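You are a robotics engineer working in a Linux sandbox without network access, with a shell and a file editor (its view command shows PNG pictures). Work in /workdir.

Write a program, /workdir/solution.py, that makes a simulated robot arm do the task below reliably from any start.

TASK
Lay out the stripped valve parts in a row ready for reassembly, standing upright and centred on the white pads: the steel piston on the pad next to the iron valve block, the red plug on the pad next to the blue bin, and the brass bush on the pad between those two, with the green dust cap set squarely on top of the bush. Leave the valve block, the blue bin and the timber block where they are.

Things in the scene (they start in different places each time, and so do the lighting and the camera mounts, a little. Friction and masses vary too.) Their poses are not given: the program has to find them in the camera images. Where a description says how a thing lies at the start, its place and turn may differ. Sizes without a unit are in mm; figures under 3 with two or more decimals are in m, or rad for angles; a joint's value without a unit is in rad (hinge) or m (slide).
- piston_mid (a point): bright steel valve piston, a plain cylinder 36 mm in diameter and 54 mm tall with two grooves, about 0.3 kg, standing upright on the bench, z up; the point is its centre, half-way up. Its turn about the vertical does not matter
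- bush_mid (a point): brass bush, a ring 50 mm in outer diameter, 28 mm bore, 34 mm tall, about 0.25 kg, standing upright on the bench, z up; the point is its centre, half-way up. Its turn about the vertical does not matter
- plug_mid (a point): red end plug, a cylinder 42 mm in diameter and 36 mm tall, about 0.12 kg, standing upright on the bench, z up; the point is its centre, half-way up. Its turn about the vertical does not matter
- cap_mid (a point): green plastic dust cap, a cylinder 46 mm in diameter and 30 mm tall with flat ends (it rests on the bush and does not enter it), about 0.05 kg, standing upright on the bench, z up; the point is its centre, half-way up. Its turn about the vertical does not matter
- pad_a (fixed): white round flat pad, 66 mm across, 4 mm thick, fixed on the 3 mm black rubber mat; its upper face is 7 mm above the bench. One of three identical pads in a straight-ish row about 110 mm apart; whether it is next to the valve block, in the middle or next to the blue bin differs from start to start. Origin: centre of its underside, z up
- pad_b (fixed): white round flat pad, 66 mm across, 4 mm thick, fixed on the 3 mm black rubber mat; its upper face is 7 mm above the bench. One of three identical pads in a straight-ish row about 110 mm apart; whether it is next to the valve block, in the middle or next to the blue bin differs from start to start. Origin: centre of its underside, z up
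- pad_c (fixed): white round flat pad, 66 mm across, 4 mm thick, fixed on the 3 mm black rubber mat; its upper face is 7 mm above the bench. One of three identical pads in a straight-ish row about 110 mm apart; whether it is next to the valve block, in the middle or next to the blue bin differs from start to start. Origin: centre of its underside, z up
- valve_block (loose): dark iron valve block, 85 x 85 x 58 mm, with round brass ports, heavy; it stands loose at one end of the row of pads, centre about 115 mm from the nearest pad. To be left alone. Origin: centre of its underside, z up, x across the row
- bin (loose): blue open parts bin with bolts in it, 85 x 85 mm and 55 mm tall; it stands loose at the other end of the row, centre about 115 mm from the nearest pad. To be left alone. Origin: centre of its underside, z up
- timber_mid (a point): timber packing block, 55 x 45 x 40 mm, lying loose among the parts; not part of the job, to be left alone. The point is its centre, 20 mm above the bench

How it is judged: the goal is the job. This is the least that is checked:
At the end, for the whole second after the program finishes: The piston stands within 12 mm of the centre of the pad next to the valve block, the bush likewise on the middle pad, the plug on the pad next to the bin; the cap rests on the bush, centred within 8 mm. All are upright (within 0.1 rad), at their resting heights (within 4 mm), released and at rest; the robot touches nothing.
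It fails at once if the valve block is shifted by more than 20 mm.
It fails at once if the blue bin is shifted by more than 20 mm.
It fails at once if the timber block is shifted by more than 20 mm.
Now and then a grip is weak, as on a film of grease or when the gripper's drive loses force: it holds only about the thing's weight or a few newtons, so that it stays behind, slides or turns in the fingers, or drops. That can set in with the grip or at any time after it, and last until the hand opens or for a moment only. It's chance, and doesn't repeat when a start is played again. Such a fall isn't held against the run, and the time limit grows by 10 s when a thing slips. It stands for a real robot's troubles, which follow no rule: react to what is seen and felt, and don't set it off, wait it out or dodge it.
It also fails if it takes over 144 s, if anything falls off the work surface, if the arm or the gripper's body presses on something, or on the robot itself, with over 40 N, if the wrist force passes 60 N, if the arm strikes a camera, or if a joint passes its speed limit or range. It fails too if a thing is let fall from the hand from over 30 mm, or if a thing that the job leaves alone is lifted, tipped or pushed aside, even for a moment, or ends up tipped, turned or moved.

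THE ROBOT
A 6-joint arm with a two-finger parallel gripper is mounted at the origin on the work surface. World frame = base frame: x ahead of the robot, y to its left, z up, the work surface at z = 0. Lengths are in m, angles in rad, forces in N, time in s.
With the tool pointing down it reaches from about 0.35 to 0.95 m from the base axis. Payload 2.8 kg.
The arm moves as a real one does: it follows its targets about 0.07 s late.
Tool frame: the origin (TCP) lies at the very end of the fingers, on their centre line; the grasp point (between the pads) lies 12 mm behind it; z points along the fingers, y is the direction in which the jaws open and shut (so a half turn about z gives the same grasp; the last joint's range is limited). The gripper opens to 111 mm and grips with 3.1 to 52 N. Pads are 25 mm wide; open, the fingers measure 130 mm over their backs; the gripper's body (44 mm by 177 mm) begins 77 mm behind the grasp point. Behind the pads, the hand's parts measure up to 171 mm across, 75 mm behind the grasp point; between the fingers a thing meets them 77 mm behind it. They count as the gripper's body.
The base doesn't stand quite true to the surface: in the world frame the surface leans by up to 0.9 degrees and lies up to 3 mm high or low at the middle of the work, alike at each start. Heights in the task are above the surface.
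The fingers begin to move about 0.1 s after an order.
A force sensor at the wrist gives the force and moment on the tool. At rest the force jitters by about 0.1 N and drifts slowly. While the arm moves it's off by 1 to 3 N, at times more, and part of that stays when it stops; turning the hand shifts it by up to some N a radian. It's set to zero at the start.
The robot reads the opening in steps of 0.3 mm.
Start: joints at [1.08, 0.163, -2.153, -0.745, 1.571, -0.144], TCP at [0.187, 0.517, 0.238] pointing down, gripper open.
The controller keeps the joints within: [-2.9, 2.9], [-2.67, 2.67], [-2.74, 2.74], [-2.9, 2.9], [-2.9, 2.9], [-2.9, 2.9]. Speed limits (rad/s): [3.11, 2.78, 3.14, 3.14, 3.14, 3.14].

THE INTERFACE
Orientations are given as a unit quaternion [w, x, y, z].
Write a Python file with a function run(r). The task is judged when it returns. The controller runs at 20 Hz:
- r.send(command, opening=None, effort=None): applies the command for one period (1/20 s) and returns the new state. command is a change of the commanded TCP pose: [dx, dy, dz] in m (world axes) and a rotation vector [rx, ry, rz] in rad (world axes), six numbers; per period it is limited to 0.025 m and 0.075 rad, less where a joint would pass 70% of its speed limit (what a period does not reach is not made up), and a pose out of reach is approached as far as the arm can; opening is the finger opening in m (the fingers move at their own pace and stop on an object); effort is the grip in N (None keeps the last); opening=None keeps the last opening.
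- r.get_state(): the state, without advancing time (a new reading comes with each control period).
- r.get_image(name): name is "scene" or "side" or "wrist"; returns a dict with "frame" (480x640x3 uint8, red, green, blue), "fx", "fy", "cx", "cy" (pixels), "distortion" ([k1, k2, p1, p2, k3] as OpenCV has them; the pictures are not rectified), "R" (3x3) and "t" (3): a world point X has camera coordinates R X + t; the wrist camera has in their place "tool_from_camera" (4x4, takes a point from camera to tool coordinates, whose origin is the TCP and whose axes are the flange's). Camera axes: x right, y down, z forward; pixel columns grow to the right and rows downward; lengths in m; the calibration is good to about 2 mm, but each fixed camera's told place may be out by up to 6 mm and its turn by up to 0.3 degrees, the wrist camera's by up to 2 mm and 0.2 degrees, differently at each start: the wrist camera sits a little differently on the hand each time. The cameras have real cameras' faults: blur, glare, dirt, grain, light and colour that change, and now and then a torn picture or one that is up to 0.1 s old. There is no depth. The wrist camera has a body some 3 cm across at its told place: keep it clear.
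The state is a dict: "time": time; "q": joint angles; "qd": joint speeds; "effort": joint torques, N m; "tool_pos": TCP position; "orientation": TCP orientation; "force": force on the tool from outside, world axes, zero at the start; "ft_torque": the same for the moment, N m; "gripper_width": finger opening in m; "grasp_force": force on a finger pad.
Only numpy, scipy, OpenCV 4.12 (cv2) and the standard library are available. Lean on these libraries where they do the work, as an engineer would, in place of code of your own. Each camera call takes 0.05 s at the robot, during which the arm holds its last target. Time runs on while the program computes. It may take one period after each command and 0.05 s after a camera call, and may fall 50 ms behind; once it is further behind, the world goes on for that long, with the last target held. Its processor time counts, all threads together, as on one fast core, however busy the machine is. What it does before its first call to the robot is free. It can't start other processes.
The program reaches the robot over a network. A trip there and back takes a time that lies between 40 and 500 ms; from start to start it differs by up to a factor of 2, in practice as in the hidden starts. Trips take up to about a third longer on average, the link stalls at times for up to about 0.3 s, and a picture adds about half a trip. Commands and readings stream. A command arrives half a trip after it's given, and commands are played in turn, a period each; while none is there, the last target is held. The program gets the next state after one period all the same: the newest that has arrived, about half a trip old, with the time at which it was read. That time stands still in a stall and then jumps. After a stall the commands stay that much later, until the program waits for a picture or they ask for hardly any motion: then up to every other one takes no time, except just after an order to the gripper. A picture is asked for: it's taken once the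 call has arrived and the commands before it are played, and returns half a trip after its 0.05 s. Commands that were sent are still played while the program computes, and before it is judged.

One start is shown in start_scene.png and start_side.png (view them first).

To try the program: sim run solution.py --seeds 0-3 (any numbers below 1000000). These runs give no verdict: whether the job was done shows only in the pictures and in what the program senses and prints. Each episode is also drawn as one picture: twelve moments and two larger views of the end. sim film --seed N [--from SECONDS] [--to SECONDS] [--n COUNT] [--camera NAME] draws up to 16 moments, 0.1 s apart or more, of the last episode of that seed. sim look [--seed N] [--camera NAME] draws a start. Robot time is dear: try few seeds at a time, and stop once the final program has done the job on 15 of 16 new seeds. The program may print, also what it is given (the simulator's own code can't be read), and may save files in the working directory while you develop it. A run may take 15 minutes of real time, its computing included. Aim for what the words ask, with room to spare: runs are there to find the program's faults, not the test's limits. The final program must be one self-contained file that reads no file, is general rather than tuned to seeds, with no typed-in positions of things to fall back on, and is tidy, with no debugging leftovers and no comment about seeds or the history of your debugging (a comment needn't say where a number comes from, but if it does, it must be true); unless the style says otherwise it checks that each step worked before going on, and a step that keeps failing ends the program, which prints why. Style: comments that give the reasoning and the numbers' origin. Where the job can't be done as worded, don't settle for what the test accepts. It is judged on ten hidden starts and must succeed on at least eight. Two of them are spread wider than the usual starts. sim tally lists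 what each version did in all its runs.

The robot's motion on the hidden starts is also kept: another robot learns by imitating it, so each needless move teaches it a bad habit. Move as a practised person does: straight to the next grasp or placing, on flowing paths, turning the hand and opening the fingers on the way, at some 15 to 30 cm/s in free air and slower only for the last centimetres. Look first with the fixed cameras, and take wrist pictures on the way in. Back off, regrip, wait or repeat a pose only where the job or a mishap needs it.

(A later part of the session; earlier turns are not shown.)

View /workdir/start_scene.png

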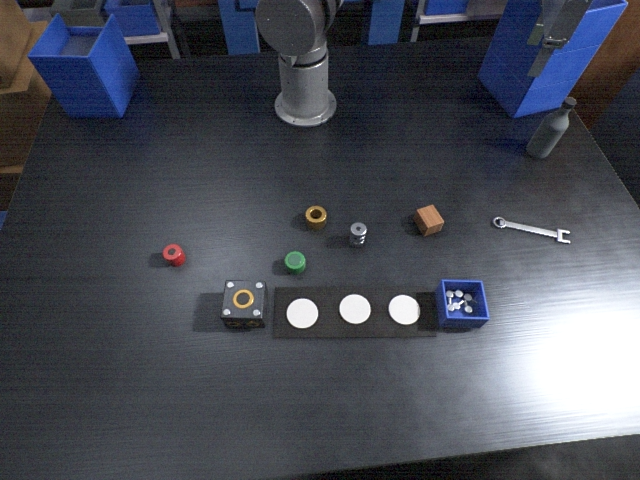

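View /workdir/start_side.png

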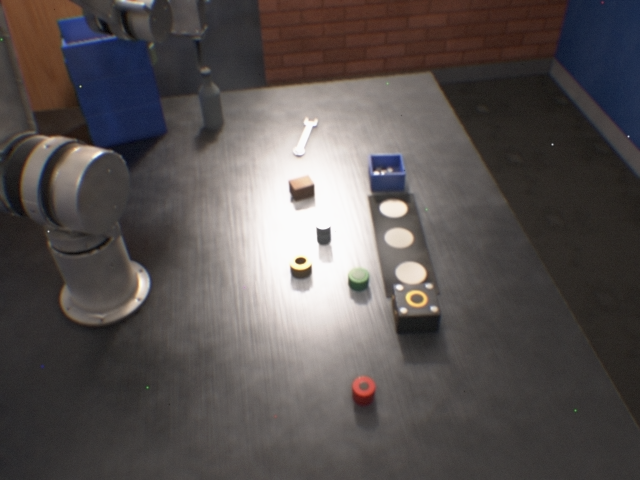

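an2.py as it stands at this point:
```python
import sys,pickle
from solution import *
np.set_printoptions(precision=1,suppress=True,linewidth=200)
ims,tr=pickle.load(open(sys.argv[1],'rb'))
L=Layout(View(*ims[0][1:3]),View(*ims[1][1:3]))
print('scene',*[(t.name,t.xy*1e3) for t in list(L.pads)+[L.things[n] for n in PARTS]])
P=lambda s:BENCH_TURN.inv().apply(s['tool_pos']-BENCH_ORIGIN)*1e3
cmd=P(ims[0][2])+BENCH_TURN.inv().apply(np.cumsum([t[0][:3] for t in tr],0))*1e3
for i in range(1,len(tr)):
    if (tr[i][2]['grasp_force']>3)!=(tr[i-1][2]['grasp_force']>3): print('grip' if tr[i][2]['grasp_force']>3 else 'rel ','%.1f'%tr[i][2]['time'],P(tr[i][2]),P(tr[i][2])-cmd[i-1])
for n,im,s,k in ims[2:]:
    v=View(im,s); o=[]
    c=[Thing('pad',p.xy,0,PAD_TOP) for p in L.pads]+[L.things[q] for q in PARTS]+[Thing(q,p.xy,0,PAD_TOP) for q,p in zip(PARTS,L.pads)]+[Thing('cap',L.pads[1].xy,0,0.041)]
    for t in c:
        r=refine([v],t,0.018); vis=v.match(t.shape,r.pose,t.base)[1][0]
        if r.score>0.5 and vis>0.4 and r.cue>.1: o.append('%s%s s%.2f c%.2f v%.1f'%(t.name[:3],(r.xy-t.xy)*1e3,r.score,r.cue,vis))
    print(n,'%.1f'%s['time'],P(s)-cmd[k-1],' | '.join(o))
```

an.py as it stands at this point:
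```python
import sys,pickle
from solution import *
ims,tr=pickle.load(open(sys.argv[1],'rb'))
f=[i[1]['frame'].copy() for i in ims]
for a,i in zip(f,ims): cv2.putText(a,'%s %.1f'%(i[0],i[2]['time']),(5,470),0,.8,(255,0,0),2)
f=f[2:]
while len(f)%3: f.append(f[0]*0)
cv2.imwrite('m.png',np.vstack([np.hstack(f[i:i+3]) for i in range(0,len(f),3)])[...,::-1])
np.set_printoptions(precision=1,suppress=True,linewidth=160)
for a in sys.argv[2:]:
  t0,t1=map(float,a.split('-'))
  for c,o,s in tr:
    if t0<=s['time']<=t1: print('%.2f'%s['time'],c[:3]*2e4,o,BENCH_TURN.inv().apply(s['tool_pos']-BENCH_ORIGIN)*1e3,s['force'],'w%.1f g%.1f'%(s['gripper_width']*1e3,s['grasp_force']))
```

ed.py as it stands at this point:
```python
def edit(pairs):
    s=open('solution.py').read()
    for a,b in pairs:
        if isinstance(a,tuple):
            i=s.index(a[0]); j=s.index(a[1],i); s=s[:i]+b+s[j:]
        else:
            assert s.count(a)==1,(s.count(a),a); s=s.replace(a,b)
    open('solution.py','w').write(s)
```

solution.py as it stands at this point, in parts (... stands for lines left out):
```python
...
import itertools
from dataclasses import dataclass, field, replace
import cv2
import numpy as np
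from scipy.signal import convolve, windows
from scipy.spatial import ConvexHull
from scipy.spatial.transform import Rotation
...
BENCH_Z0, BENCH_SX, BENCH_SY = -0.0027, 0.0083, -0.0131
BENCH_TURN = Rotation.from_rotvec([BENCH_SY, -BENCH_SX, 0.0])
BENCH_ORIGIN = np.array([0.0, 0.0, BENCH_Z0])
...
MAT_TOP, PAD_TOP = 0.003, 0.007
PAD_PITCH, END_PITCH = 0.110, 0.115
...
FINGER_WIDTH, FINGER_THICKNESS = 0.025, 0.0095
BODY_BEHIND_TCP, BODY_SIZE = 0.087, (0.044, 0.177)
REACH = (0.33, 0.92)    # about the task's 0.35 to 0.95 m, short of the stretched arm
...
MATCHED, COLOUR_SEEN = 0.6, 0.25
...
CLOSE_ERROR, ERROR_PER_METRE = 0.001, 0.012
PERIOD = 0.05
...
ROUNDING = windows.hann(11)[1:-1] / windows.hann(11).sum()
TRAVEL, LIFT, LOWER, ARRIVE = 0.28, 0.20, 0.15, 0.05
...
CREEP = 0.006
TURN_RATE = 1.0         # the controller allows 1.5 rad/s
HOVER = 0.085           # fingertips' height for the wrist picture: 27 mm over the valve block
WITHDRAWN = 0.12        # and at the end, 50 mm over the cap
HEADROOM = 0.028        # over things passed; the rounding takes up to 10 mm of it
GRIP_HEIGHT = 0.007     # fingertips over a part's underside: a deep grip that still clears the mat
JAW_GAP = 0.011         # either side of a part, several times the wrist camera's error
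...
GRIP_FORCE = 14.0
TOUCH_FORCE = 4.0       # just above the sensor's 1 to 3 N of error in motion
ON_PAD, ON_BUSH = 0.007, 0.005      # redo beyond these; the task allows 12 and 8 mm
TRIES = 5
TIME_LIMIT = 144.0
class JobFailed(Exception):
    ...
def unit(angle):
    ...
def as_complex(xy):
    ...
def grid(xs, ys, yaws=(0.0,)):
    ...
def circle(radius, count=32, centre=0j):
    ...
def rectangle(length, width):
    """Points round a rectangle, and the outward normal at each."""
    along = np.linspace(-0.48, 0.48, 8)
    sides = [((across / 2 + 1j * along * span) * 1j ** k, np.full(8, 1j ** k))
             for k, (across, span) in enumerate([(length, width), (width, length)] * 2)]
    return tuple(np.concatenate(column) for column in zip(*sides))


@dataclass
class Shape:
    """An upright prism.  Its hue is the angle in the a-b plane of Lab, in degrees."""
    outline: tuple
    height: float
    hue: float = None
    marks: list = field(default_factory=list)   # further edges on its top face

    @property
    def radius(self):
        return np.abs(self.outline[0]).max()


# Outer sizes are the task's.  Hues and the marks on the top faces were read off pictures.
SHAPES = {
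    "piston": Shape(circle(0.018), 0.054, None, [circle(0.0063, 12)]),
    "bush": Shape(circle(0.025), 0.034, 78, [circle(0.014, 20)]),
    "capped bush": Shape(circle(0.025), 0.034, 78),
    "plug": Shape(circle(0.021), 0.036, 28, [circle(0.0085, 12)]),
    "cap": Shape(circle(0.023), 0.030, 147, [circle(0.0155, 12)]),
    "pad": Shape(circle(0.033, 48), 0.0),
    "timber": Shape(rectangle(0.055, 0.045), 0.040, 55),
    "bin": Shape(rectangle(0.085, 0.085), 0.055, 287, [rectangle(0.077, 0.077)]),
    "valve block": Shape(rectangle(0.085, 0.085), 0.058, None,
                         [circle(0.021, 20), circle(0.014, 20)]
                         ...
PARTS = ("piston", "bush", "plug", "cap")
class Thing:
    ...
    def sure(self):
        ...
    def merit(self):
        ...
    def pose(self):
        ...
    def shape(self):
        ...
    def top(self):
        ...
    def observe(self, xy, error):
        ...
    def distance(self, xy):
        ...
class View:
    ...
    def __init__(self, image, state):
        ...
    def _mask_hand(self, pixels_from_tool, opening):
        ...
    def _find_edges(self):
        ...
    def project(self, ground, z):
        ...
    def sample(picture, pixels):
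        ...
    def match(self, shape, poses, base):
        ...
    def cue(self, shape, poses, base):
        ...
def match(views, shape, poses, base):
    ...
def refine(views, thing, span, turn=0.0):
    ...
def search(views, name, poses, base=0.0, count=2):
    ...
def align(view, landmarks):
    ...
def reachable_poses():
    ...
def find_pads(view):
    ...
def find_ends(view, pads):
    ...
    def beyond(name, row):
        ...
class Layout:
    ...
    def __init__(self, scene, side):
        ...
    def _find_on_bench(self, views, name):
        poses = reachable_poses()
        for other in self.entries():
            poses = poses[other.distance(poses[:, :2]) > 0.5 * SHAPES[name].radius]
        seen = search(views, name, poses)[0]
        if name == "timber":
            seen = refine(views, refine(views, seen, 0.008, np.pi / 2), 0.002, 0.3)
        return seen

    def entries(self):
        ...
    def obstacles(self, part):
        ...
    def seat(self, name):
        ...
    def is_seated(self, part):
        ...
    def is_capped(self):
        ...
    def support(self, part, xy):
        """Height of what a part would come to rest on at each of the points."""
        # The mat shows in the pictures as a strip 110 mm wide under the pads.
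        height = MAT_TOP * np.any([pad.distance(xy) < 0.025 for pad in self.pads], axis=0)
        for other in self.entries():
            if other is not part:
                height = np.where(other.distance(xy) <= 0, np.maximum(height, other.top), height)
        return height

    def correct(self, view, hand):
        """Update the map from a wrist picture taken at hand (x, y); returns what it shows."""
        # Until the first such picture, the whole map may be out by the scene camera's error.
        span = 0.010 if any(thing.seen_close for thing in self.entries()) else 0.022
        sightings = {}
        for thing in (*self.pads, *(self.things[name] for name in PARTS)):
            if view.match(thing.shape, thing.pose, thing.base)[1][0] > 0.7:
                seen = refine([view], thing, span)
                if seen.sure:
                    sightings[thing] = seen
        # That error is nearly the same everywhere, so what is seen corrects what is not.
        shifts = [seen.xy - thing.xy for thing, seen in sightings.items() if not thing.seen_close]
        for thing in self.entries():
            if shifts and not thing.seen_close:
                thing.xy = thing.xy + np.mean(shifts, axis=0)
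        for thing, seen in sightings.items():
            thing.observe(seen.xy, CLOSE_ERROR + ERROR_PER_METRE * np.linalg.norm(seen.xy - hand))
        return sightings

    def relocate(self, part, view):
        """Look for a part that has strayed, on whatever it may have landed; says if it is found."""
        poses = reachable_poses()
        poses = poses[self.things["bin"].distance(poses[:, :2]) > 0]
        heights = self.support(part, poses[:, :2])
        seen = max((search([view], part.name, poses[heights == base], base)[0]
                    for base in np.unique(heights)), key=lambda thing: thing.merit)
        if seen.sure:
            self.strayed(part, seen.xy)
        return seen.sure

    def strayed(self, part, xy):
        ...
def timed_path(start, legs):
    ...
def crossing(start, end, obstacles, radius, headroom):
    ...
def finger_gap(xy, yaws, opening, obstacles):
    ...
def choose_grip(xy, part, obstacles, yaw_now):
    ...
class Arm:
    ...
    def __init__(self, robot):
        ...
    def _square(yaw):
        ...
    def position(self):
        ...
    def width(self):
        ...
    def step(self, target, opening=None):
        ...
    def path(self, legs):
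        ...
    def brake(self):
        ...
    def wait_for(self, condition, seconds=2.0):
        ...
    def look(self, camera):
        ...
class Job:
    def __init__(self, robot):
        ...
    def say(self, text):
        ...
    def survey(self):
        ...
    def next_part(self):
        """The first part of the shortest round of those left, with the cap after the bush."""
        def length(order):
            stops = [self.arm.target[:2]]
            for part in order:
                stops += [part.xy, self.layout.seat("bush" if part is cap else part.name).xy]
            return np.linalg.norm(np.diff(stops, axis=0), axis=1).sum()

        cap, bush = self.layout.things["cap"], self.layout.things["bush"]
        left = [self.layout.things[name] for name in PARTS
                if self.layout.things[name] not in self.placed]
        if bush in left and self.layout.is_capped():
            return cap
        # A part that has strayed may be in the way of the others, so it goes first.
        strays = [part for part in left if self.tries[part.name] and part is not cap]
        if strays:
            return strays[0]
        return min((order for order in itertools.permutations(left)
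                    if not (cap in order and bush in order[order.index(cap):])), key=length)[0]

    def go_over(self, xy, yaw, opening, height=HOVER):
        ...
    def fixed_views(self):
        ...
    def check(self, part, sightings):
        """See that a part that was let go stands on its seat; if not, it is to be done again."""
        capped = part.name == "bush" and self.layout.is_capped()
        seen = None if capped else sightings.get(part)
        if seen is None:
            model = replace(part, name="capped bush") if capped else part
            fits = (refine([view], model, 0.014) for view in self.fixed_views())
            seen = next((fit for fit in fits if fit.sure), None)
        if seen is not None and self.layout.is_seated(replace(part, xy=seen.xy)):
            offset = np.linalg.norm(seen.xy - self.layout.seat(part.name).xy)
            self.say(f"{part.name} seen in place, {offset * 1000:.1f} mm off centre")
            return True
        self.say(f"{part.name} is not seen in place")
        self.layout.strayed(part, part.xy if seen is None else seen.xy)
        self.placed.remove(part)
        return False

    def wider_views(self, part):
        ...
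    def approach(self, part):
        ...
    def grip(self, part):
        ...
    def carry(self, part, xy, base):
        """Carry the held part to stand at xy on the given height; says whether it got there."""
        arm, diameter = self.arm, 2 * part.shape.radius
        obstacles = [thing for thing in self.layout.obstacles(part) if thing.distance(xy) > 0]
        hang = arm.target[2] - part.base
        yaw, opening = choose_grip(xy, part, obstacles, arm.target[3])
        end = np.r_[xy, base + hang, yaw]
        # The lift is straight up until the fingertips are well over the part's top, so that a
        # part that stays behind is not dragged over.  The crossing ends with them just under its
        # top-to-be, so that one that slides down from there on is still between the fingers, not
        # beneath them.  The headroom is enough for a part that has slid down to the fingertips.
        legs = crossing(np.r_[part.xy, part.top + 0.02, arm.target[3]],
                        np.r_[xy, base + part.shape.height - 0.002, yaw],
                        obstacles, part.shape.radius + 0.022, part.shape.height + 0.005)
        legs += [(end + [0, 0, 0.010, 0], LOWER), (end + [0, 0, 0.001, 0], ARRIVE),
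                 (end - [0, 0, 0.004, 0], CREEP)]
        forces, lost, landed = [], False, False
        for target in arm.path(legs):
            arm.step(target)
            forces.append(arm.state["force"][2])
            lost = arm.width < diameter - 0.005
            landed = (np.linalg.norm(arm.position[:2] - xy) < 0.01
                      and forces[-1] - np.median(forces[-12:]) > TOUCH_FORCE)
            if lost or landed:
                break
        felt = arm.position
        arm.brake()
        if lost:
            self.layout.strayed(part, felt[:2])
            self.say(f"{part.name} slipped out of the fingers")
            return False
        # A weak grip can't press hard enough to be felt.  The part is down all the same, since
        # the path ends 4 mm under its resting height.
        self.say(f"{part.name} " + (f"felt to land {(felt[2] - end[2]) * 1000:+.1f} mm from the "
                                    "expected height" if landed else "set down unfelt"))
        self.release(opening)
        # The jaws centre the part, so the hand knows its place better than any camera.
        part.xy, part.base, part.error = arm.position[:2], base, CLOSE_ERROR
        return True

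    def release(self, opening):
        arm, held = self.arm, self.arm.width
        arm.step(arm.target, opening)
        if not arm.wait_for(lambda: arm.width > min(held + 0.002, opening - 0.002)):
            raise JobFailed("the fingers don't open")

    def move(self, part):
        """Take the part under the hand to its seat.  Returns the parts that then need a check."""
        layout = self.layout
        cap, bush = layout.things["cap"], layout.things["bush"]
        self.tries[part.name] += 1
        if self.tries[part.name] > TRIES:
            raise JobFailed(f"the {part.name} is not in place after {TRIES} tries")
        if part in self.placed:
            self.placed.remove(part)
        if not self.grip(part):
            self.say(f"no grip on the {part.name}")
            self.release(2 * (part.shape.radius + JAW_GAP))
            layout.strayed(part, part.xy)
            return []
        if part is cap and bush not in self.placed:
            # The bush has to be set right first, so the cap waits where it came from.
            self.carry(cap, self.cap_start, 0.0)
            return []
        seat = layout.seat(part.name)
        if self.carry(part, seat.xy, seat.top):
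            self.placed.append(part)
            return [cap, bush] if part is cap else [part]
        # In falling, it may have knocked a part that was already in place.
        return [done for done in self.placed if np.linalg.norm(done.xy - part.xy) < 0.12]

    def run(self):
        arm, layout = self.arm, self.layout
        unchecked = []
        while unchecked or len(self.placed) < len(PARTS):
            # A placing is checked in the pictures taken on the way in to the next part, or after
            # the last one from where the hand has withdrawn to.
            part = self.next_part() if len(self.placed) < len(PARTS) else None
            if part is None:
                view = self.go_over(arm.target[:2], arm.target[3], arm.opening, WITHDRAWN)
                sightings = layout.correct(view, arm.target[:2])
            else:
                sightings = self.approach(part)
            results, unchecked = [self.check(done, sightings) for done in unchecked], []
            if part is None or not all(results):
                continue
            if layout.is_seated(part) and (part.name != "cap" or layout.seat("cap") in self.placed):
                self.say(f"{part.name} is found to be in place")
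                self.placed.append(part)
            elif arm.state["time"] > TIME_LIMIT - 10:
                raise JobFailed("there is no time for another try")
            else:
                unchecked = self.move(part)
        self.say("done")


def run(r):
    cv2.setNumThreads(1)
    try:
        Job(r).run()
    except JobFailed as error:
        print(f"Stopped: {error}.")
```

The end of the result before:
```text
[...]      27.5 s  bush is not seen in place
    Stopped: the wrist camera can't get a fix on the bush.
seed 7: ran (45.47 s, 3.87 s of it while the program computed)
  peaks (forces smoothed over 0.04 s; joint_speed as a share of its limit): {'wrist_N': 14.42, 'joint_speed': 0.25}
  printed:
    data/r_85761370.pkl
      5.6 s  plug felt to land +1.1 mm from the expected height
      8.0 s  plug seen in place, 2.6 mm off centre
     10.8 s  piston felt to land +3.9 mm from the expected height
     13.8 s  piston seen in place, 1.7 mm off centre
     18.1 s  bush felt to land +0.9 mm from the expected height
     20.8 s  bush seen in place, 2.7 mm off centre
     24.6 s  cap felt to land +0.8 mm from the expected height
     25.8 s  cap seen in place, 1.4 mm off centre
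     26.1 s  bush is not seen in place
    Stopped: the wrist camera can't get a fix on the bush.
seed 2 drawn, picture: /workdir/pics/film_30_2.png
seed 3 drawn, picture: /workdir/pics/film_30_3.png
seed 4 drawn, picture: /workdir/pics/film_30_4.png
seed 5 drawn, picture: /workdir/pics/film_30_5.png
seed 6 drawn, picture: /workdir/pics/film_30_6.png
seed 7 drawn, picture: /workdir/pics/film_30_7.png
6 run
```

```bash
cd /workdir; cat > an3.py <<'E'
import sys,pickle,glob
from solution import *
np.set_printoptions(precision=1,suppress=True,linewidth=200)
out=[]
for f in ['69807761','68258020','103091667','108474528','98297424','85761370']:
    ims,tr=pickle.load(open(f'data/r_{f}.pkl','rb'))
    L=Layout(View(*ims[0][1:3]),View(*ims[1][1:3]))
    k=[i for i in range(2,len(ims)-1) if ims[i][0]=='scene' and ims[i+1][0]=='side' and ims[i][2]['time']>25][0]
    row=[]
    for n,im,s,_ in ims[k:k+2]:
        v=View(im,s); ok=align(v,L.pads)
        r=refine([v],Thing('capped bush',L.pads[1].xy,0,PAD_TOP),0.014); c=refine([v],Thing('cap',L.pads[1].xy,0,0.041),0.014)
        print(n,ok,(r.xy-L.pads[1].xy)*1e3,'%.2f %.2f'%(r.score,r.cue),'cap',(c.xy-L.pads[1].xy)*1e3,'%.2f %.2f'%(c.score,c.cue))
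        p=v.project(as_complex(L.pads[1].xy),0.03); u,w=int(p.real),int(p.imag)
        row.append(cv2.resize(im['frame'][w-40:w+40,u-40:u+40,::-1],None,fx=4,fy=4,interpolation=cv2.INTER_CUBIC))
    out.append(np.vstack(row))
cv2.imwrite('m.png',np.hstack(out))
E
python3 an3.py
```

View /workdir/m.png

```text
scene True [-10.3   4.8] 0.76 0.00 cap [2.8 0.3] 0.86 0.95
side True [3.5 6. ] 0.43 0.26 cap [3.7 2.9] 0.68 0.84
scene True [-13.2   3.7] 0.84 0.00 cap [0.8 1.5] 0.90 0.97
side True [-5.8 -9.5] 0.49 0.46 cap [-1.7  2.3] 0.79 0.84
scene True [-13.5   5.2] 1.02 0.00 cap [4.  2.5] 0.98 0.97
side True [-0.5  2. ] 0.57 0.51 cap [7.2 3.5] 0.58 0.70
scene True [-16.1   9.2] 0.87 0.00 cap [-0.8  2.8] 0.80 0.95
side True [-0.5 -9.7] 0.57 0.50 cap [-1.6  3.9] 0.63 0.86
scene True [-9.7 -0.5] 0.92 0.00 cap [2.9 0.5] 0.91 0.97
side True [ -4.8 -10. ] 0.52 0.50 cap [ 4.8 -0.5] 0.63 0.92
scene True [-11.7  12.3] 0.92 0.00 cap [3.2 2.8] 0.89 0.86
side True [0.8 4.3] 0.43 0.35 cap [5.4 6.3] 0.78 0.93
```

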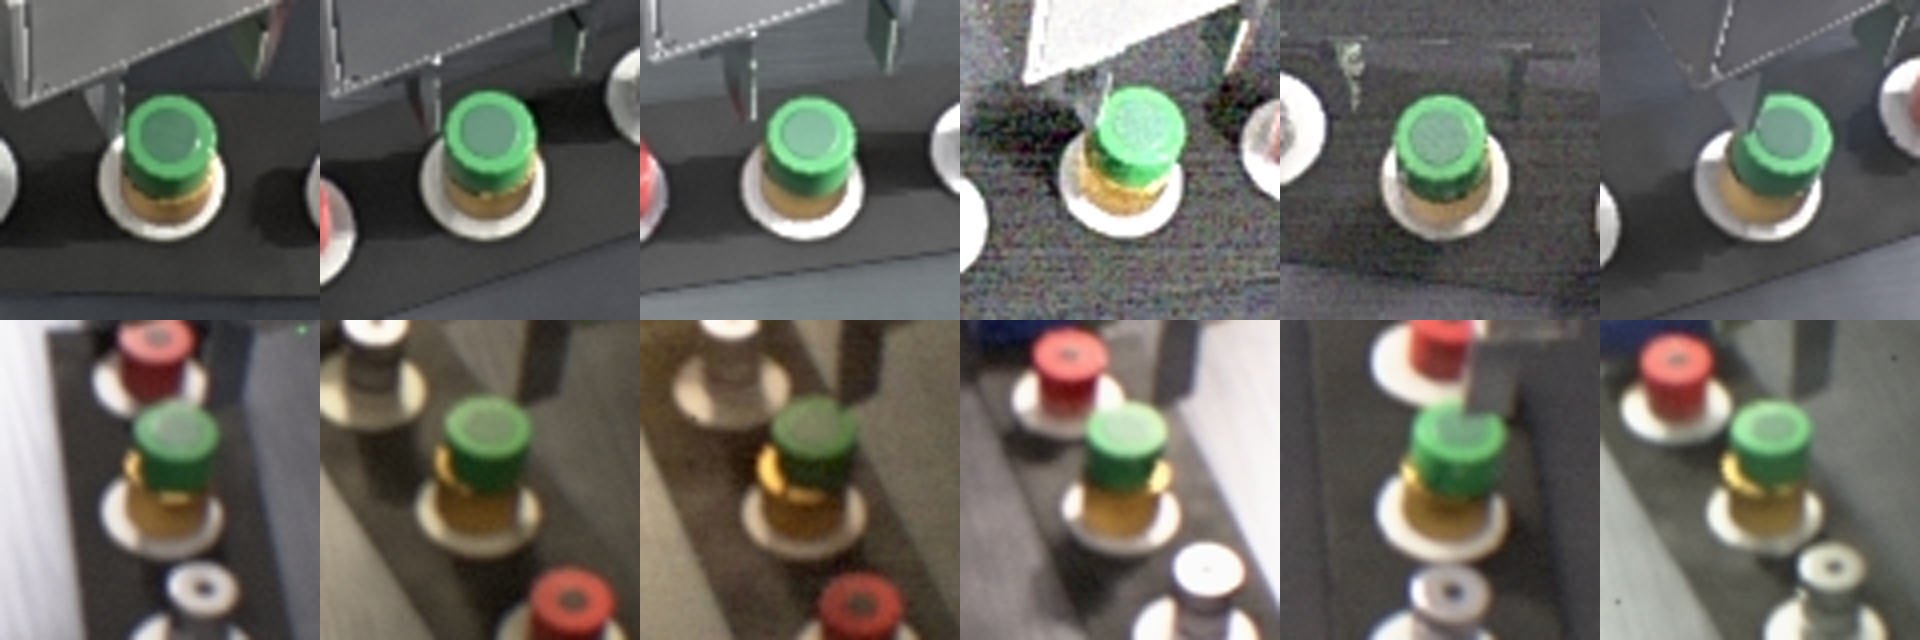

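```bash
cd /workdir; for f in 69807761 103091667 85761370; do python3 an2.py data/r_$f.pkl | awk '{print}' | head -18 | cut -c1-260; echo; done; python3 an.py data/r_85761370.pkl 9.9-11.1;python3 an.py data/r_103091667.pkl 6.2-7.2 23.4-24.5
```

```text
scene ('pad', array([615. , -93.5])) ('pad', array([624.2,  15.8])) ('pad', array([643., 125.])) ('piston', array([ 465.5, -163.3])) ('bush', array([467.7,   3.2])) ('plug', array([396.2, 130.3])) ('cap', array([ 371.2, -191.7]))
grip 4.7 [398.8 127.    8.3] [0.  0.3 1.3]
rel  6.8 [646.3 122.4  15.2] [0.4 0.4 1.6]
grip 10.4 [469.6   1.1   7.2] [-0.5  0.8  0.2]
rel  12.7 [629.7  14.4  13.9] [2.4 0.4 2.9]
grip 16.4 [ 469.3 -165.6    8.3] [0.1 0.4 1.3]
rel  18.7 [619.5 -95.2  15. ] [1.3 0.1 2.1]
grip 22.6 [ 374.3 -194.9    8. ] [-0.1  0.6  1. ]
rel  25.0 [630.   13.5  48.6] [ 0.3 -0.9  1.1]
wrist 3.3 [0.8 0.6 0.8] bus[ 3.2 -2.3] s1.08 c0.85 v1.0 | plu[ 2.5 -3.7] s1.23 c0.98 v1.0
wrist 8.8 [ 0.9 -0.   0.2] pad[ 2.9 -1.7] s1.25 c0.98 v1.0 | bus[ 2.3 -3.1] s1.22 c0.79 v1.0
scene 9.0 [ 0.1  0.1 -0.1] pad[0. 0.] s1.52 c1.00 v1.0 | pad[0.3 0. ] s1.52 c1.00 v1.0 | pad[-0.3  0. ] s1.28 c0.87 v1.0 | pis[1.1 0.3] s0.99 c0.87 v1.0 | bus[0.5 0.3] s1.21 c0.94 v1.0 | cap[0.8 0.3] s1.05 c0.91 v1.0 | bus[9.5 4.3] s0.51 c0.14 v1.0 | plu[0.8 0
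wrist 14.8 [ 0.4  1.7 -0.7] pis[ 3.7 -2.8] s0.78 c0.87 v1.0
scene 15.0 [-0.1  0.9 -0.7] pad[0. 0.] s1.52 c1.00 v1.0 | pad[-0.3  0.3] s1.29 c0.68 v1.0 | pad[-0.3  0. ] s1.28 c0.90 v1.0 | pis[1.2 0.3] s1.00 c0.85 v1.0 | cap[20.1  5.7] s0.51 c0.82 v1.0 | bus[3.5 2. ] s0.86 c0.96 v1.0 | plu[0.8 0.8] s1.04 c0.98 v1.0
wrist 21.0 [1.2 1.2 0.1] cap[ 3.2 -3.7] s1.12 c0.92 v1.0
scene 21.2 [0.2 0.6 0.1] pad[0.5 0. ] s1.29 c0.40 v1.0 | pad[-0.3  0.3] s1.29 c0.69 v1.0 | pad[-0.3  0. ] s1.28 c0.91 v1.0 | cap[0.8 0.5] s1.05 c0.93 v1.0 | pis[0.9 0.8] s0.95 c0.81 v1.0 | bus[3.5 2. ] s0.87 c0.95 v1.0 | plu[0.8 0.8] s1.05 c0.98 v1.0
wrist 26.1 [0.2 0.5 1.1] pad[ 4.3 -3.5] s0.73 c0.39 v0.4 | pad[ 3.2 -2.3] s1.03 c0.69 v1.0 | pad[ 2.  -3.5] s1.17 c0.73 v1.0 | plu[ 2.8 -2.5] s1.05 c0.87 v1.0 | cap[ 6.3 -2.3] s0.97 c0.94 v1.0
scene 26.3 [0.  0.5 1. ] pad[0.5 0. ] s1.27 c0.27 v1.0 | pad[0.5 0. ] s1.00 c0.54 v1.0 | pad[-0.3  0. ] s1.28 c0.89 v1.0 | pis[0.8 0.8] s0.79 c0.81 v1.0 | plu[0.8 0.8] s1.04 c0.98 v1.0 | cap[3.2 0.3] s0.86 c0.95 v1.0

scene ('pad', array([558. ,  82.3])) ('pad', array([573.3, -25. ])) ('pad', array([ 573.9, -133.5])) ('piston', array([ 429.2, -122. ])) ('bush', array([410.8, 104.7])) ('plug', array([438.8,  14.1])) ('cap', array([410.8, 191.2]))
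grip 5.0 [417.4 106.9   9.6] [1.5 0.9 2.6]
rel  7.4 [580.5 -21.9  16.3] [ 2.1 -0.3  3.7]
grip 10.5 [442.4  17.9   7.7] [-0.3  1.6  0.7]
rel  12.7 [ 579.5 -126.3   14.5] [1.8 0.4 2.5]
grip 15.8 [ 432.7 -119.2    7.3] [-0.6  0.9  0.3]
rel  18.6 [562.   85.6  11.7] [0.5 0.3 0.8]
grip 21.9 [415.  192.7   8.3] [0.1 0.5 1.3]
rel  24.4 [582.1 -22.   48.9] [ 2.2 -0.4  3.1]
wrist 3.4 [-0.8  0.4  0.2] pad[4.5 3.2] s1.46 c0.98 v0.7 | pad[5.2 4.8] s1.21 c0.99 v0.8 | bus[5.1 1.2] s1.07 c0.77 v1.0 | plu[5.7 2. ] s1.20 c0.99 v1.0 | cap[4.5 0.8] s1.09 c0.96 v1.0
wrist 9.1 [ 0.8 -0.7 -0.2] pad[1.7 2.9] s1.47 c0.98 v0.8 | pad[2.3 4.5] s1.09 c0.72 v1.0 | pad[4.  6.5] s1.31 c0.99 v0.8 | plu[3.2 2.3] s1.18 c0.96 v1.0 | cap[2. 0.] s0.90 c0.88 v1.0 | bus[2.8 5.7] s0.82 c0.86 v1.0
wrist 14.4 [ 0.7  0.  -0.1] pad[2.3 4. ] s1.24 c0.71 v0.9 | pis[4. 2.] s0.86 c0.71 v1.0 | bus[-12.   -2.3] s0.52 c0.17 v0.6 | plu[4.5 8.9] s0.99 c0.91 v0.8
wrist 20.5 [ 0.3  1.1 -0.3] pad[3.7 4. ] s1.07 c0.73 v1.0 | cap[4.  1.2] s1.12 c0.96 v1.0 | pis[4.8 6.9] s0.88 c0.51 v0.8
wrist 25.4 [-0.2 -0.9  0.9] pad[2.5 0.3] s1.13 c0.61 v1.0 | pad[4.  1.7] s1.19 c0.94 v1.0 | pis[3.2 3.5] s1.03 c0.54 v1.0 | plu[6.  8.3] s0.79 c0.49 v0.5 | cap[9.2 3.7] s1.04 c0.95 v1.0
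scene 25.6 [ 0.2 -0.9  1.2] pad[ 0.8 -0.5] s1.10 c0.92 v1.0 | pad[0.8 0. ] s0.94 c0.18 v1.0 | pad[ 0.8 -0.3] s1.19 c0.33 v1.0 | pis[0.3 4. ] s1.02 c0.78 v1.0 | plu[0.5 5.5] s1.01 c0.98 v1.0 | cap[4.8 2.3] s0.98 c0.97 v1.0
side 25.9 [ 0.5 -0.2  1.4] pis[2.  0.3] s0.78 c0.80 v1.0 | bus[ 0.8 -2. ] s0.55 c0.51 v1.0 | plu[3.2 3.2] s1.02 c0.92 v1.0 | cap[8.5 0. ] s0.58 c0.70 v1.0
wrist 26.6 [0.7 0.3 1.7] pad[2.8 0. ] s1.16 c0.42 v1.0 | pad[4.3 2. ] s1.17 c0.93 v1.0 | pis[3.5 3.5] s1.02 c0.58 v1.0 | plu[6.3 8.5] s0.89 c0.66 v0.6 | cap[9.5 4. ] s1.06 c0.95 v1.0
wrist 27.0 [0.7 0.3 1.7] pad[2.9 0. ] s1.16 c0.37 v1.0 | pad[4.5 2. ] s1.17 c0.94 v1.0 | pis[3.7 3.5] s1.03 c0.59 v1.0 | plu[6.3 8.5] s0.90 c0.66 v0.6 | cap[9.7 3.7] s1.06 c0.95 v1.0

scene ('pad', array([611.5,  19.2])) ('pad', array([603.5, 129.7])) ('pad', array([574.7, 240.5])) ('piston', array([515.5, -29.2])) ('bush', array([ 478. , -304.2])) ('plug', array([455.8, 266.7])) ('cap', array([ 555.3, -185. ]))
grip 4.2 [461.2 263.9   8.1] [0.6 0.5 1.1]
rel  5.8 [580.4 238.8  15.2] [ 0.2 -0.   1.2]
grip 9.3 [520.2 -31.9   7.8] [-0.2  0.6  0.8]
rel  11.1 [618.4  15.4  17.8] [ 2.5 -1.6  3.8]
grip 15.1 [ 483.5 -307.7    8. ] [0.4 0.1 1. ]
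rel  18.4 [610.5 129.   14.7] [2.3 0.5 3. ]
grip 22.1 [ 560.6 -187.8    7.9] [0.3 0.3 0.9]
rel  24.8 [612.4 129.4  48.7] [2.  0.4 2.8]
wrist 2.9 [-1.2  0.2 -0.6] pad[6.5 0.3] s1.24 c0.93 v0.7 | pad[ 5.5 -1.7] s1.28 c0.98 v1.0 | plu[ 4.8 -3.5] s1.27 c0.99 v1.0
wrist 7.9 [ 0.4  0.5 -0.3] pad[ 4. -2.] s1.40 c0.98 v1.0 | pad[ 2.3 -2. ] s1.44 c0.99 v0.8 | pis[ 4.8 -3.5] s0.89 c0.78 v1.0 | cap[ 6.5 -3.2] s1.10 c0.80 v1.0
scene 8.0 [ 0.   0.6 -0.5] pad[0. 0.] s1.53 c0.99 v1.0 | pad[0.  0.3] s1.51 c0.99 v1.0 | pad[ 0.3 -0.3] s1.12 c0.70 v1.0 | pis[-0.3  0.5] s0.85 c0.88 v1.0 | bus[-1.4  0.5] s1.15 c0.79 v1.0 | cap[-1.1  0. ] s1.08 c0.90 v1.0 | plu[0. 2.] s1.06 c0.98 v1.0
wrist 13.6 [-0.8  3.  -2.1] bus[ 4.9 -3.7] s1.19 c0.51 v1.0 | cap[ 4.  -2.3] s1.12 c0.92 v1.0
scene 13.8 [-0.4  1.9 -1.5] pad[ 0.3 -0.3] s1.27 c0.91 v1.0 | pad[0. 0.] s1.50 c0.99 v1.0 | pad[ 0.3 -0.3] s1.13 c0.70 v1.0 | bus[-1.5  0.5] s1.17 c0.75 v1.0 | cap[-1.2  0. ] s1.10 c0.95 v1.0 | pis[ 1.7 -0.5] s1.00 c0.87 v1.0 | plu[0. 2.] s1.06 c0.98 v1.0
wrist 20.6 [-0.9  2.6 -1.8] pad[ 2.5 -2.8] s1.02 c0.59 v1.0 | cap[ 4.8 -3.2] s1.17 c0.81 v1.0 | pis[ 4.8 -2.8] s0.64 c0.35 v0.6
scene 20.8 [-0.2  1.3 -1.1] pad[ 0.3 -0.3] s1.26 c0.89 v1.0 | pad[ 0.8 -0.5] s1.15 c0.59 v1.0 | pad[ 0.3 -0.3] s1.13 c0.71 v1.0 | cap[-1.1  0. ] s1.10 c0.95 v1.0 | pis[ 1.5 -0.5] s0.97 c0.87 v1.0 | bus[1.7 2.8] s0.95 c0.85 v1.0 | plu[0. 2.] s1.06 c0.99 v1.0
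wrist 25.8 [-0.1  0.6  1. ] pad[ 4.5 -2.3] s1.10 c0.87 v1.0 | pad[ 2.8 -3.7] s1.00 c0.80 v1.0 | pis[ 7.2 -3.5] s1.16 c0.57 v0.7 | plu[ 2.3 -1.5] s1.07 c0.93 v1.0 | cap[7.7 0.3] s0.98 c0.90 v1.0
scene 25.9 [-0.2  0.4  0.9] pad[ 0.  -0.3] s1.27 c0.82 v1.0 | pad[ 1.1 -0.3] s0.90 c0.16 v1.0 | pad[ 0.5 -0.5] s1.13 c0.70 v1.0 | pis[ 1.7 -0.5] s0.99 c0.89 v1.0 | plu[0. 2.] s1.06 c0.98 v1.0 | cap[3.7 2.3] s0.89 c0.85 v1.0

9.93 [160.8  83.9  44.1] None [525.9 -33.6  56.9] [-0.7 -2.  -2.8] w35.7 g14.0
9.97 [202.  104.5   4.6] None [528.3 -33.1  64.6] [-1.6 -1.6 -3.3] w35.7 g14.0
10.03 [229.9 118.4 -22.2] None [534.6 -31.   70.6] [-1.7 -0.3 -2.7] w35.7 g14.0
10.07 [240.8 123.8 -36.3] None [543.7 -27.4  74. ] [-1.2 -1.  -4.2] w35.7 g14.0
10.12 [232.8 119.6 -44.6] None [554.8 -22.5  75.9] [-0.3 -0.7 -3.3] w35.7 g14.0
10.17 [207.6 106.3 -56.1] None [564.9 -17.6  76.1] [-0.7 -1.2 -2.5] w35.7 g14.0
10.22 [168.9  86.  -73.7] None [579.1 -10.3  74.1] [ 0.3  0.7 -3.5] w35.7 g14.0
10.28 [121.9  61.4 -95.1] None [590.3  -4.1  70.8] [ 0.3 -0.5 -3.7] w35.7 g14.0
10.32 [  75.4   37.  -114.6] None [600.    1.5  66.9] [ 0.3 -0.  -4.1] w35.7 g14.0
10.38 [  37.6   17.2 -125.5] None [608.    5.9  62.4] [ 0.1 -0.6 -3.1] w35.7 g14.0
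10.42 [  13.5    4.8 -124. ] None [612.9   8.7  58.1] [ 1.1 -0.5 -1.6] w35.7 g14.0
10.47 [   3.1   -0.3 -111. ] None [615.4  11.1  50.2] [ 1.2 -0.9 -3.6] w35.7 g14.0
10.53 [  0.8  -1.2 -90.8] None [615.7  12.1  43. ] [-0.1 -1.2 -3.3] w35.7 g14.0
10.57 [  0.6  -0.9 -68.7] None [616.1  12.4  36.8] [ 0.2 -0.6 -2.6] w35.7 g14.0
10.62 [  0.4  -0.6 -48.6] None [616.   12.4  30.8] [-0.5 -0.9 -2.8] w35.7 g14.0
10.67 [  0.3  -0.4 -32.8] None [615.8  12.5  26.3] [-0.4 -0.6 -3.5] w35.7 g14.0
10.72 [  0.2  -0.3 -21.7] None [615.4  13.2  21.1] [-0.9 -0.4 -3.7] w35.7 g14.0
10.77 [  0.1  -0.2 -14.1] None [615.2  13.9  18.4] [-0.5 -0.9 -4. ] w35.7 g14.0
10.82 [ 0.1 -0.1 -9. ] None [616.8  14.6  17.9] [-3.9 -1.  12.9] w35.7 g14.0
10.88 [0. 0. 0.] 0.058 [618.   15.1  17.9] [-3.7 -1.9 14.5] w35.7 g14.0
10.93 [0. 0. 0.] None [618.4  15.3  17.9] [-3.  -1.8 12.6] w35.7 g14.0
10.97 [0. 0. 0.] None [618.5  15.3  17.9] [-2.9 -1.9 11.7] w35.7 g14.0
11.02 [0. 0. 0.] None [618.5  15.3  17.9] [ 0.4 -1.8  5.6] w36.0 g5.0
11.07 [0. 0. 0.] None [618.4  15.4  17.8] [ 0.2 -0.6  0.2] w39.8 g0.0
6.22 [ 136.8 -108.1 -112. ] None [498.7  43.9  79.3] [ 0.6  1.4 -2.5] w50.5 g14.0
6.28 [  97.4  -77.2 -110.4] None [513.3  32.5  77.1] [-1.2  0.6 -2.2] w50.5 g14.0
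6.31 [  59.1  -47.1 -103. ] None [518.6  28.3  75.7] [-0.5  0.3 -2.7] w50.5 g14.0
6.38 [ 28.5 -23.  -89.9] None [534.1  15.9  69.7] [ 0.8  0.5 -2.8] w50.5 g14.0
6.42 [  9.7  -8.1 -72.4] None [542.4   9.2  65.3] [ 0.   0.7 -3.9] w50.5 g14.0
6.48 [  1.9  -1.8 -53.4] None [553.4   0.3  58.5] [-0.5  0.4 -2.6] w50.5 g14.0
6.52 [  0.3  -0.5 -36.6] None [559.3  -4.5  54.4] [ 0.9  1.  -2.8] w50.5 g14.0
6.58 [  0.2  -0.3 -24. ] None [569.2 -12.7  46.1] [ 0.5  0.7 -2.9] w50.5 g14.0
6.62 [  0.1  -0.2 -15.5] None [572.7 -15.8  41.8] [ 0.8  0.5 -2.8] w50.5 g14.0
6.68 [ 0.1 -0.1 -9.8] None [576.2 -19.8  32.5] [ 0.4 -0.  -2.8] w50.5 g14.0
6.72 [ 0.1 -0.1 -6.8] None [576.7 -21.   27.2] [-0.3  1.1 -3.6] w50.5 g14.0
6.78 [ 0.  -0.1 -6. ] None [577.3 -21.6  22. ] [ 0.   0.6 -4. ] w50.5 g14.0
6.83 [ 0.  -0.1 -6. ] None [577.4 -21.5  19.2] [ 0.   1.1 -3.2] w50.5 g14.0
6.88 [ 0.  -0.1 -6. ] None [577.3 -21.4  17. ] [ 0.   0.9 -3.5] w50.5 g14.0
6.93 [ 0.  -0.1 -6. ] None [578.5 -21.6  16.6] [-1.7  1.7  7.1] w50.5 g14.0
6.97 [0. 0. 0.] 0.07200000000000001 [579.1 -21.7  16.6] [-2.6  1.3  8. ] w50.5 g14.0
7.03 [0. 0. 0.] None [579.5 -21.7  16.6] [-2.5  1.3  6.4] w50.5 g14.0
7.08 [0. 0. 0.] None [579.6 -21.7  16.6] [-2.5  1.3  6. ] w50.5 g14.0
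7.13 [0. 0. 0.] None [579.8 -21.8  16.6] [-2.6  1.2  7. ] w50.5 g14.0
7.18 [0. 0. 0.] None [580.  -21.8  16.6] [-3.   1.4  8.7] w50.5 g14.0
23.41 [ 49.8 -64.7 -96.8] None [564.1   2.2  88.6] [0.9 0.7 0.1] w45.6 g14.0
23.45 [ 25.1 -32.7 -81.4] None [568.7  -5.   83. ] [ 0.5  0.6 -0.3] w45.6 g14.0
23.51 [  9.1 -12.  -63.3] None [573.1 -13.   73.9] [ 0.1  0.  -0.9] w45.6 g14.0
23.55 [  1.9  -2.6 -45.4] None [575.3 -17.2  67.9] [-0.   0.7 -1.7] w45.6 g14.0
23.61 [  0.3  -0.4 -30.6] None [577.6 -20.9  61.1] [-0.1  0.1 -1.4] w45.6 g14.0
23.65 [  0.2  -0.3 -20.3] None [578.3 -22.1  57.2] [ 0.1  0.3 -1.1] w45.6 g14.0
23.70 [  0.1  -0.2 -13.3] None [578.8 -22.2  53.7] [ 0.1  0.7 -0.8] w45.6 g14.0
23.76 [ 0.1 -0.1 -8.6] None [578.9 -22.   51.1] [-0.1  0.8 -0.8] w45.6 g14.0
23.80 [ 0.1 -0.1 -6.5] None [579.1 -21.9  50.2] [-0.   0.6 -0.4] w45.6 g14.0
23.86 [ 0.  -0.1 -6. ] None [579.6 -21.9  49.8] [-0.   0.8 -0.6] w45.6 g14.0
23.90 [ 0.  -0.1 -6. ] None [580.  -21.9  49.8] [ 0.1  0.8 -0.5] w45.6 g14.0
23.93 [ 0.  -0.1 -6. ] None [580.2 -21.9  49.8] [-0.2  0.7 -0.6] w45.6 g14.0
23.99 [ 0.  -0.1 -6. ] None [580.5 -21.9  49.7] [-0.2  0.9 -0.5] w45.6 g14.0
24.05 [ 0.  -0.1 -6. ] None [580.6 -21.9  49.4] [ 0.   1.  -0.3] w45.6 g14.0
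24.10 [ 0.  -0.1 -6. ] None [580.9 -21.9  49.3] [-1.7  1.1  6.7] w45.6 g14.0
24.15 [0. 0. 0.] 0.068 [581.4 -21.9  49.3] [-2.8  1.3 10.9] w45.6 g14.0
24.21 [0. 0. 0.] None [581.8 -22.   49.2] [-3.5  1.4 13.7] w45.6 g14.0
24.26 [0. 0. 0.] None [582.1 -22.   49.2] [-3.9  1.6 15.5] w45.6 g14.0
24.29 [0. 0. 0.] None [582.3 -22.   49.2] [-4.1  1.5 16.8] w45.6 g14.0
24.36 [0. 0. 0.] None [582.1 -22.   48.9] [-0.6  0.6 -1. ] w46.7 g0.0
24.41 [0. 0. 0.] None [582.  -22.   48.7] [-0.7  1.1 -0.9] w50.7 g0.0
24.44 [-0.   0.1  3.8] None [582.  -22.   48.5] [0.  0.8 0.1] w54.3 g0.0
```

```bash
cd /workdir; python3 - <<'E'
from ed import edit
edit([
('''    "capped bush": Shape(circle(0.025), 0.034, 78),
''',''),
('''        capped = part.name == "bush" and self.layout.is_capped()
        seen = None if capped else sightings.get(part)
        if seen is None:
            model = replace(part, name="capped bush") if capped else part
            fits = (refine([view], model, 0.014) for view in self.fixed_views())
''','''        if part.name == "bush" and self.layout.is_capped():
            return True     # hidden now, but it was checked before the cap came
        seen = sightings.get(part)
        if seen is None:
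            fits = (refine([view], part, 0.014) for view in self.fixed_views())
'''),
('''        if bush in left and self.layout.is_capped():
            return cap
        # A part that has strayed may be in the way of the others, so it goes first.
''','''        # A part that has strayed may be in the way of the others, so it goes first.
        if bush in left and self.tries["cap"] and self.layout.seat("bush").distance(cap.xy) < 0.03:
            return cap
'''),
("        hang = arm.target[2] - part.base\n","        hang = arm.position[2] - part.base\n"),
('''        self.release(opening)
        # The jaws''','''        # Taking back the overrun stops the arm from creeping sideways under the pressure.
        self.release(opening, 0.0015 * landed)
        # The jaws'''),
("    def release(self, opening):","    def release(self, opening, ease=0.0):"),
("        arm.step(arm.target, opening)\n","        arm.step(arm.target + [0, 0, ease, 0], opening)\n"),
(("    def move(self, part):","def run(r)"),'''    def move(self, part):
        """Take the part under the hand to its seat; says whether it was let go there."""
        self.tries[part.name] += 1
        if self.tries[part.name] > TRIES:
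            raise JobFailed(f"the {part.name} is not in place after {TRIES} tries")
        if self.arm.state["time"] > TIME_LIMIT - 10:
            raise JobFailed("there is no time for another try")
        seat = self.layout.seat(part.name)
        if not self.grip(part):
            self.say(f"no grip on the {part.name}")
            self.release(2 * (part.shape.radius + JAW_GAP))
            self.layout.strayed(part, part.xy)
        elif self.seat_is_ready(part):
            return self.carry(part, seat.xy, seat.top)
        else:
            # The bush has to be set right first, so the cap waits where it came from.
            self.carry(part, self.cap_start, 0.0)
        return False

    def seat_is_ready(self, part):
        return part.name != "cap" or self.layout.seat("cap") in self.placed

    def run(self):
        arm, layout = self.arm, self.layout
        unchecked = []
        while unchecked or len(self.placed) < len(PARTS):
            # A placing is checked in the pictures taken on the way in to the next part, or after
            # the last one from where the hand has withdrawn to.
            part = self.next_part() if len(self.placed) < len(PARTS) else None
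            if part is None:
                view = self.go_over(arm.target[:2], arm.target[3], arm.opening, WITHDRAWN)
                sightings = layout.correct(view, arm.target[:2])
            else:
                sightings = self.approach(part)
                if self.tries[part.name]:
                    # It has had a mishap, and may have knocked a part that was in place.
                    unchecked += [done for done in self.placed
                                  if done not in unchecked and done.distance(part.xy) < 0.1]
            results, unchecked = [self.check(done, sightings) for done in unchecked], []
            if part is None or not all(results):
                continue
            if layout.is_seated(part) and self.seat_is_ready(part):
                self.say(f"{part.name} is found to be in place")
                self.placed.append(part)
            elif self.move(part):
                self.placed.append(part)
                unchecked = [part]
        self.say("done")


'''),
('''        if seen.sure:
            self.strayed(part, seen.xy)''','''        self.last = seen
        if seen.sure:
            self.strayed(part, seen.xy)'''),
])
E
cat > an4.py <<'E'
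import sys,pickle,glob,copy,time
from solution import *
cv2.setNumThreads(1)
np.set_printoptions(precision=0,suppress=True,linewidth=200)
T=[]
for f in ['69807761','68258020','103091667','108474528','98297424','85761370']:
    ims,tr=pickle.load(open(f'data/r_{f}.pkl','rb'))
    L=Layout(View(*ims[0][1:3]),View(*ims[1][1:3]))
    for n,im,s,_ in ims[2:]:
        if s['time']>27: break
        v=View(im,s); o=[]
        for q in PARTS:
            M=copy.deepcopy(L); t0=time.process_time(); M.relocate(M.things[q],v); T.append(time.process_time()-t0); r=M.last
            good=min(np.linalg.norm(r.xy-L.things[q].xy),np.linalg.norm(r.xy-L.pads[PARTS.index(q) if q!='cap' else 1].xy))<0.02
            if not good and r.score>0.4 and r.cue>.1: o.append('%s %s b%.0f %.2f/%.2f %s'%(q,r.xy*1e3,r.base*1e3,r.score,r.cue,'FALSE' if r.sure else ''))
        if o: print(f,n,'%.1f'%s['time'],o)
print(np.mean(T))
E
python3 an4.py
```

```text
69807761 wrist 3.3 ['piston [406. 132.] b36 0.43/0.28 ']
69807761 scene 15.0 ['cap [ 391. -186.] b0 0.51/0.82 ']
69807761 wrist 26.1 ['piston [644. 105.] b7 0.43/0.59 ']
69807761 scene 26.3 ['bush [ 617. -208.] b58 0.58/0.66 ']
69807761 side 26.7 ['bush [ 603. -234.] b58 0.58/0.77 ', 'cap [654.  61.] b0 0.73/0.84 FALSE']
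103091667 wrist 3.4 ['piston [513. 163.] b58 0.42/0.54 ']
103091667 wrist 9.1 ['piston [450.  20.] b36 0.47/0.34 ']
103091667 scene 25.6 ['bush [571. 187.] b58 0.70/0.57 FALSE']
103091667 side 25.9 ['cap [592.  11.] b3 0.63/0.70 FALSE']
108474528 scene 18.2 ['bush [ 450. -150.] b40 0.41/0.92 ']
98297424 wrist 3.8 ['piston [571. 108.] b34 0.68/0.12 ']
85761370 wrist 2.9 ['bush [572. 243.] b7 0.43/0.20 ']
85761370 wrist 13.6 ['piston [ 498. -298.] b34 0.81/0.19 ']
85761370 wrist 25.8 ['bush [635. 379.] b0 0.40/0.14 ']
85761370 scene 25.9 ['bush [643. -99.] b58 0.52/0.79 ']
85761370 side 26.1 ['bush [ 624. -126.] b58 0.70/0.74 FALSE', 'cap [623. 181.] b0 0.80/0.93 FALSE']
0.1807323007009804
```

```bash
cd /workdir; python3 - <<'E'
from ed import edit
edit([("        self.last = seen\n",""),
('''        for other in self.entries():
            if other is not part:
                height = np.where(other.distance(xy) <= 0, np.maximum(height, other.top), height)
''','''        for other in self.entries():
            if other.name not in PARTS or other is self.seat(part.name):
                height = np.where(other.distance(xy) <= 0, np.maximum(height, other.top), height)
'''),])
E
cat > inj.py <<'E'
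exec(open('/workdir/dev.py').read())
import os
_send=Spy.send
def send(s,c,opening=None,effort=None):
    if not hasattr(s,'n'): s.n=0; s.done=set(); s.cnt=0; s.rng=np.random.default_rng(int(s.name[7:-4])); s.at=0; s.left=0
    st=s.tr[-1][2] if s.tr else None
    if st is not None and st['grasp_force']>5:
        if s.n==0: s.at=s.rng.integers(13,27)
        s.n+=1; key=round(st['gripper_width']*250)
        key=min((36,42,46,50),key=lambda d:abs(d-st['gripper_width']*1e3))
        if s.n==s.at and key not in s.done:
            s.done.add(key); s.left=4; opening=st['gripper_width']+0.002; print('inject',key,st['time'],np.round(st['tool_pos'],3))
    elif not s.left: s.n=0
    if s.left:
        s.left-=1
        if s.left==0 and opening is None: opening=0.0
    return _send(s,c,opening,effort)
Spy.send=send
E
sim run inj.py --seeds 8-10
```

```text
seed 8: ran (13.89 s, 1.43 s of it while the program computed)
  peaks (forces smoothed over 0.04 s; joint_speed as a share of its limit): {'wrist_N': 3.65, 'joint_speed': 0.34}
  printed:
    data/r_82893856.pkl
    inject 42 5.8833 [0.597 0.152 0.097]
      6.3 s  plug slipped out of the fingers
    Stopped: the plug is nowhere to be seen standing upright.
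seed 9: ran (35.63 s, 1.25 s of it while the program computed)
  peaks (forces smoothed over 0.04 s; joint_speed as a share of its limit): {'wrist_N': 28.12, 'joint_speed': 0.38}
  printed:
    data/r_100254004.pkl
    inject 50 5.7083 [0.528 0.094 0.056]
      6.2 s  bush felt to land +22.0 mm from the expected height
      8.9 s  bush seen in place, 2.2 mm off centre
    inject 42 11.2833 [ 0.462 -0.178  0.087]
     11.9 s  plug slipped out of the fingers
     14.8 s  bush seen in place, 2.9 mm off centre
    inject 46 16.7083 [ 0.557 -0.037  0.015]
     18.4 s  plug felt to land -0.1 mm from the expected height
     21.1 s  plug seen in place, 2.4 mm off centre
     25.1 s  cap felt to land -0.1 mm from the expected height
     27.2 s  cap seen in place, 1.1 mm off centre
    inject 36 29.275 [0.467 0.014 0.058]
     29.9 s  piston slipped out of the fingers
    Stopped: the piston is nowhere to be seen standing upright.
seed 10: ran (26.72 s, 2.98 s of it while the program computed)
  peaks (forces smoothed over 0.04 s; joint_speed as a share of its limit): {'wrist_N': 3.4, 'joint_speed': 0.29}
  printed:
    data/r_73169505.pkl
    inject 42 5.1917 [0.459 0.224 0.022]
      5.9 s  plug slipped out of the fingers
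    Stopped: the wrist camera can't get a fix on the plug.
seed 8 drawn, picture: /workdir/pics/film_33_8.png
seed 9 drawn, picture: /workdir/pics/film_33_9.png
seed 10 drawn, picture: /workdir/pics/film_33_10.png
3 run
```

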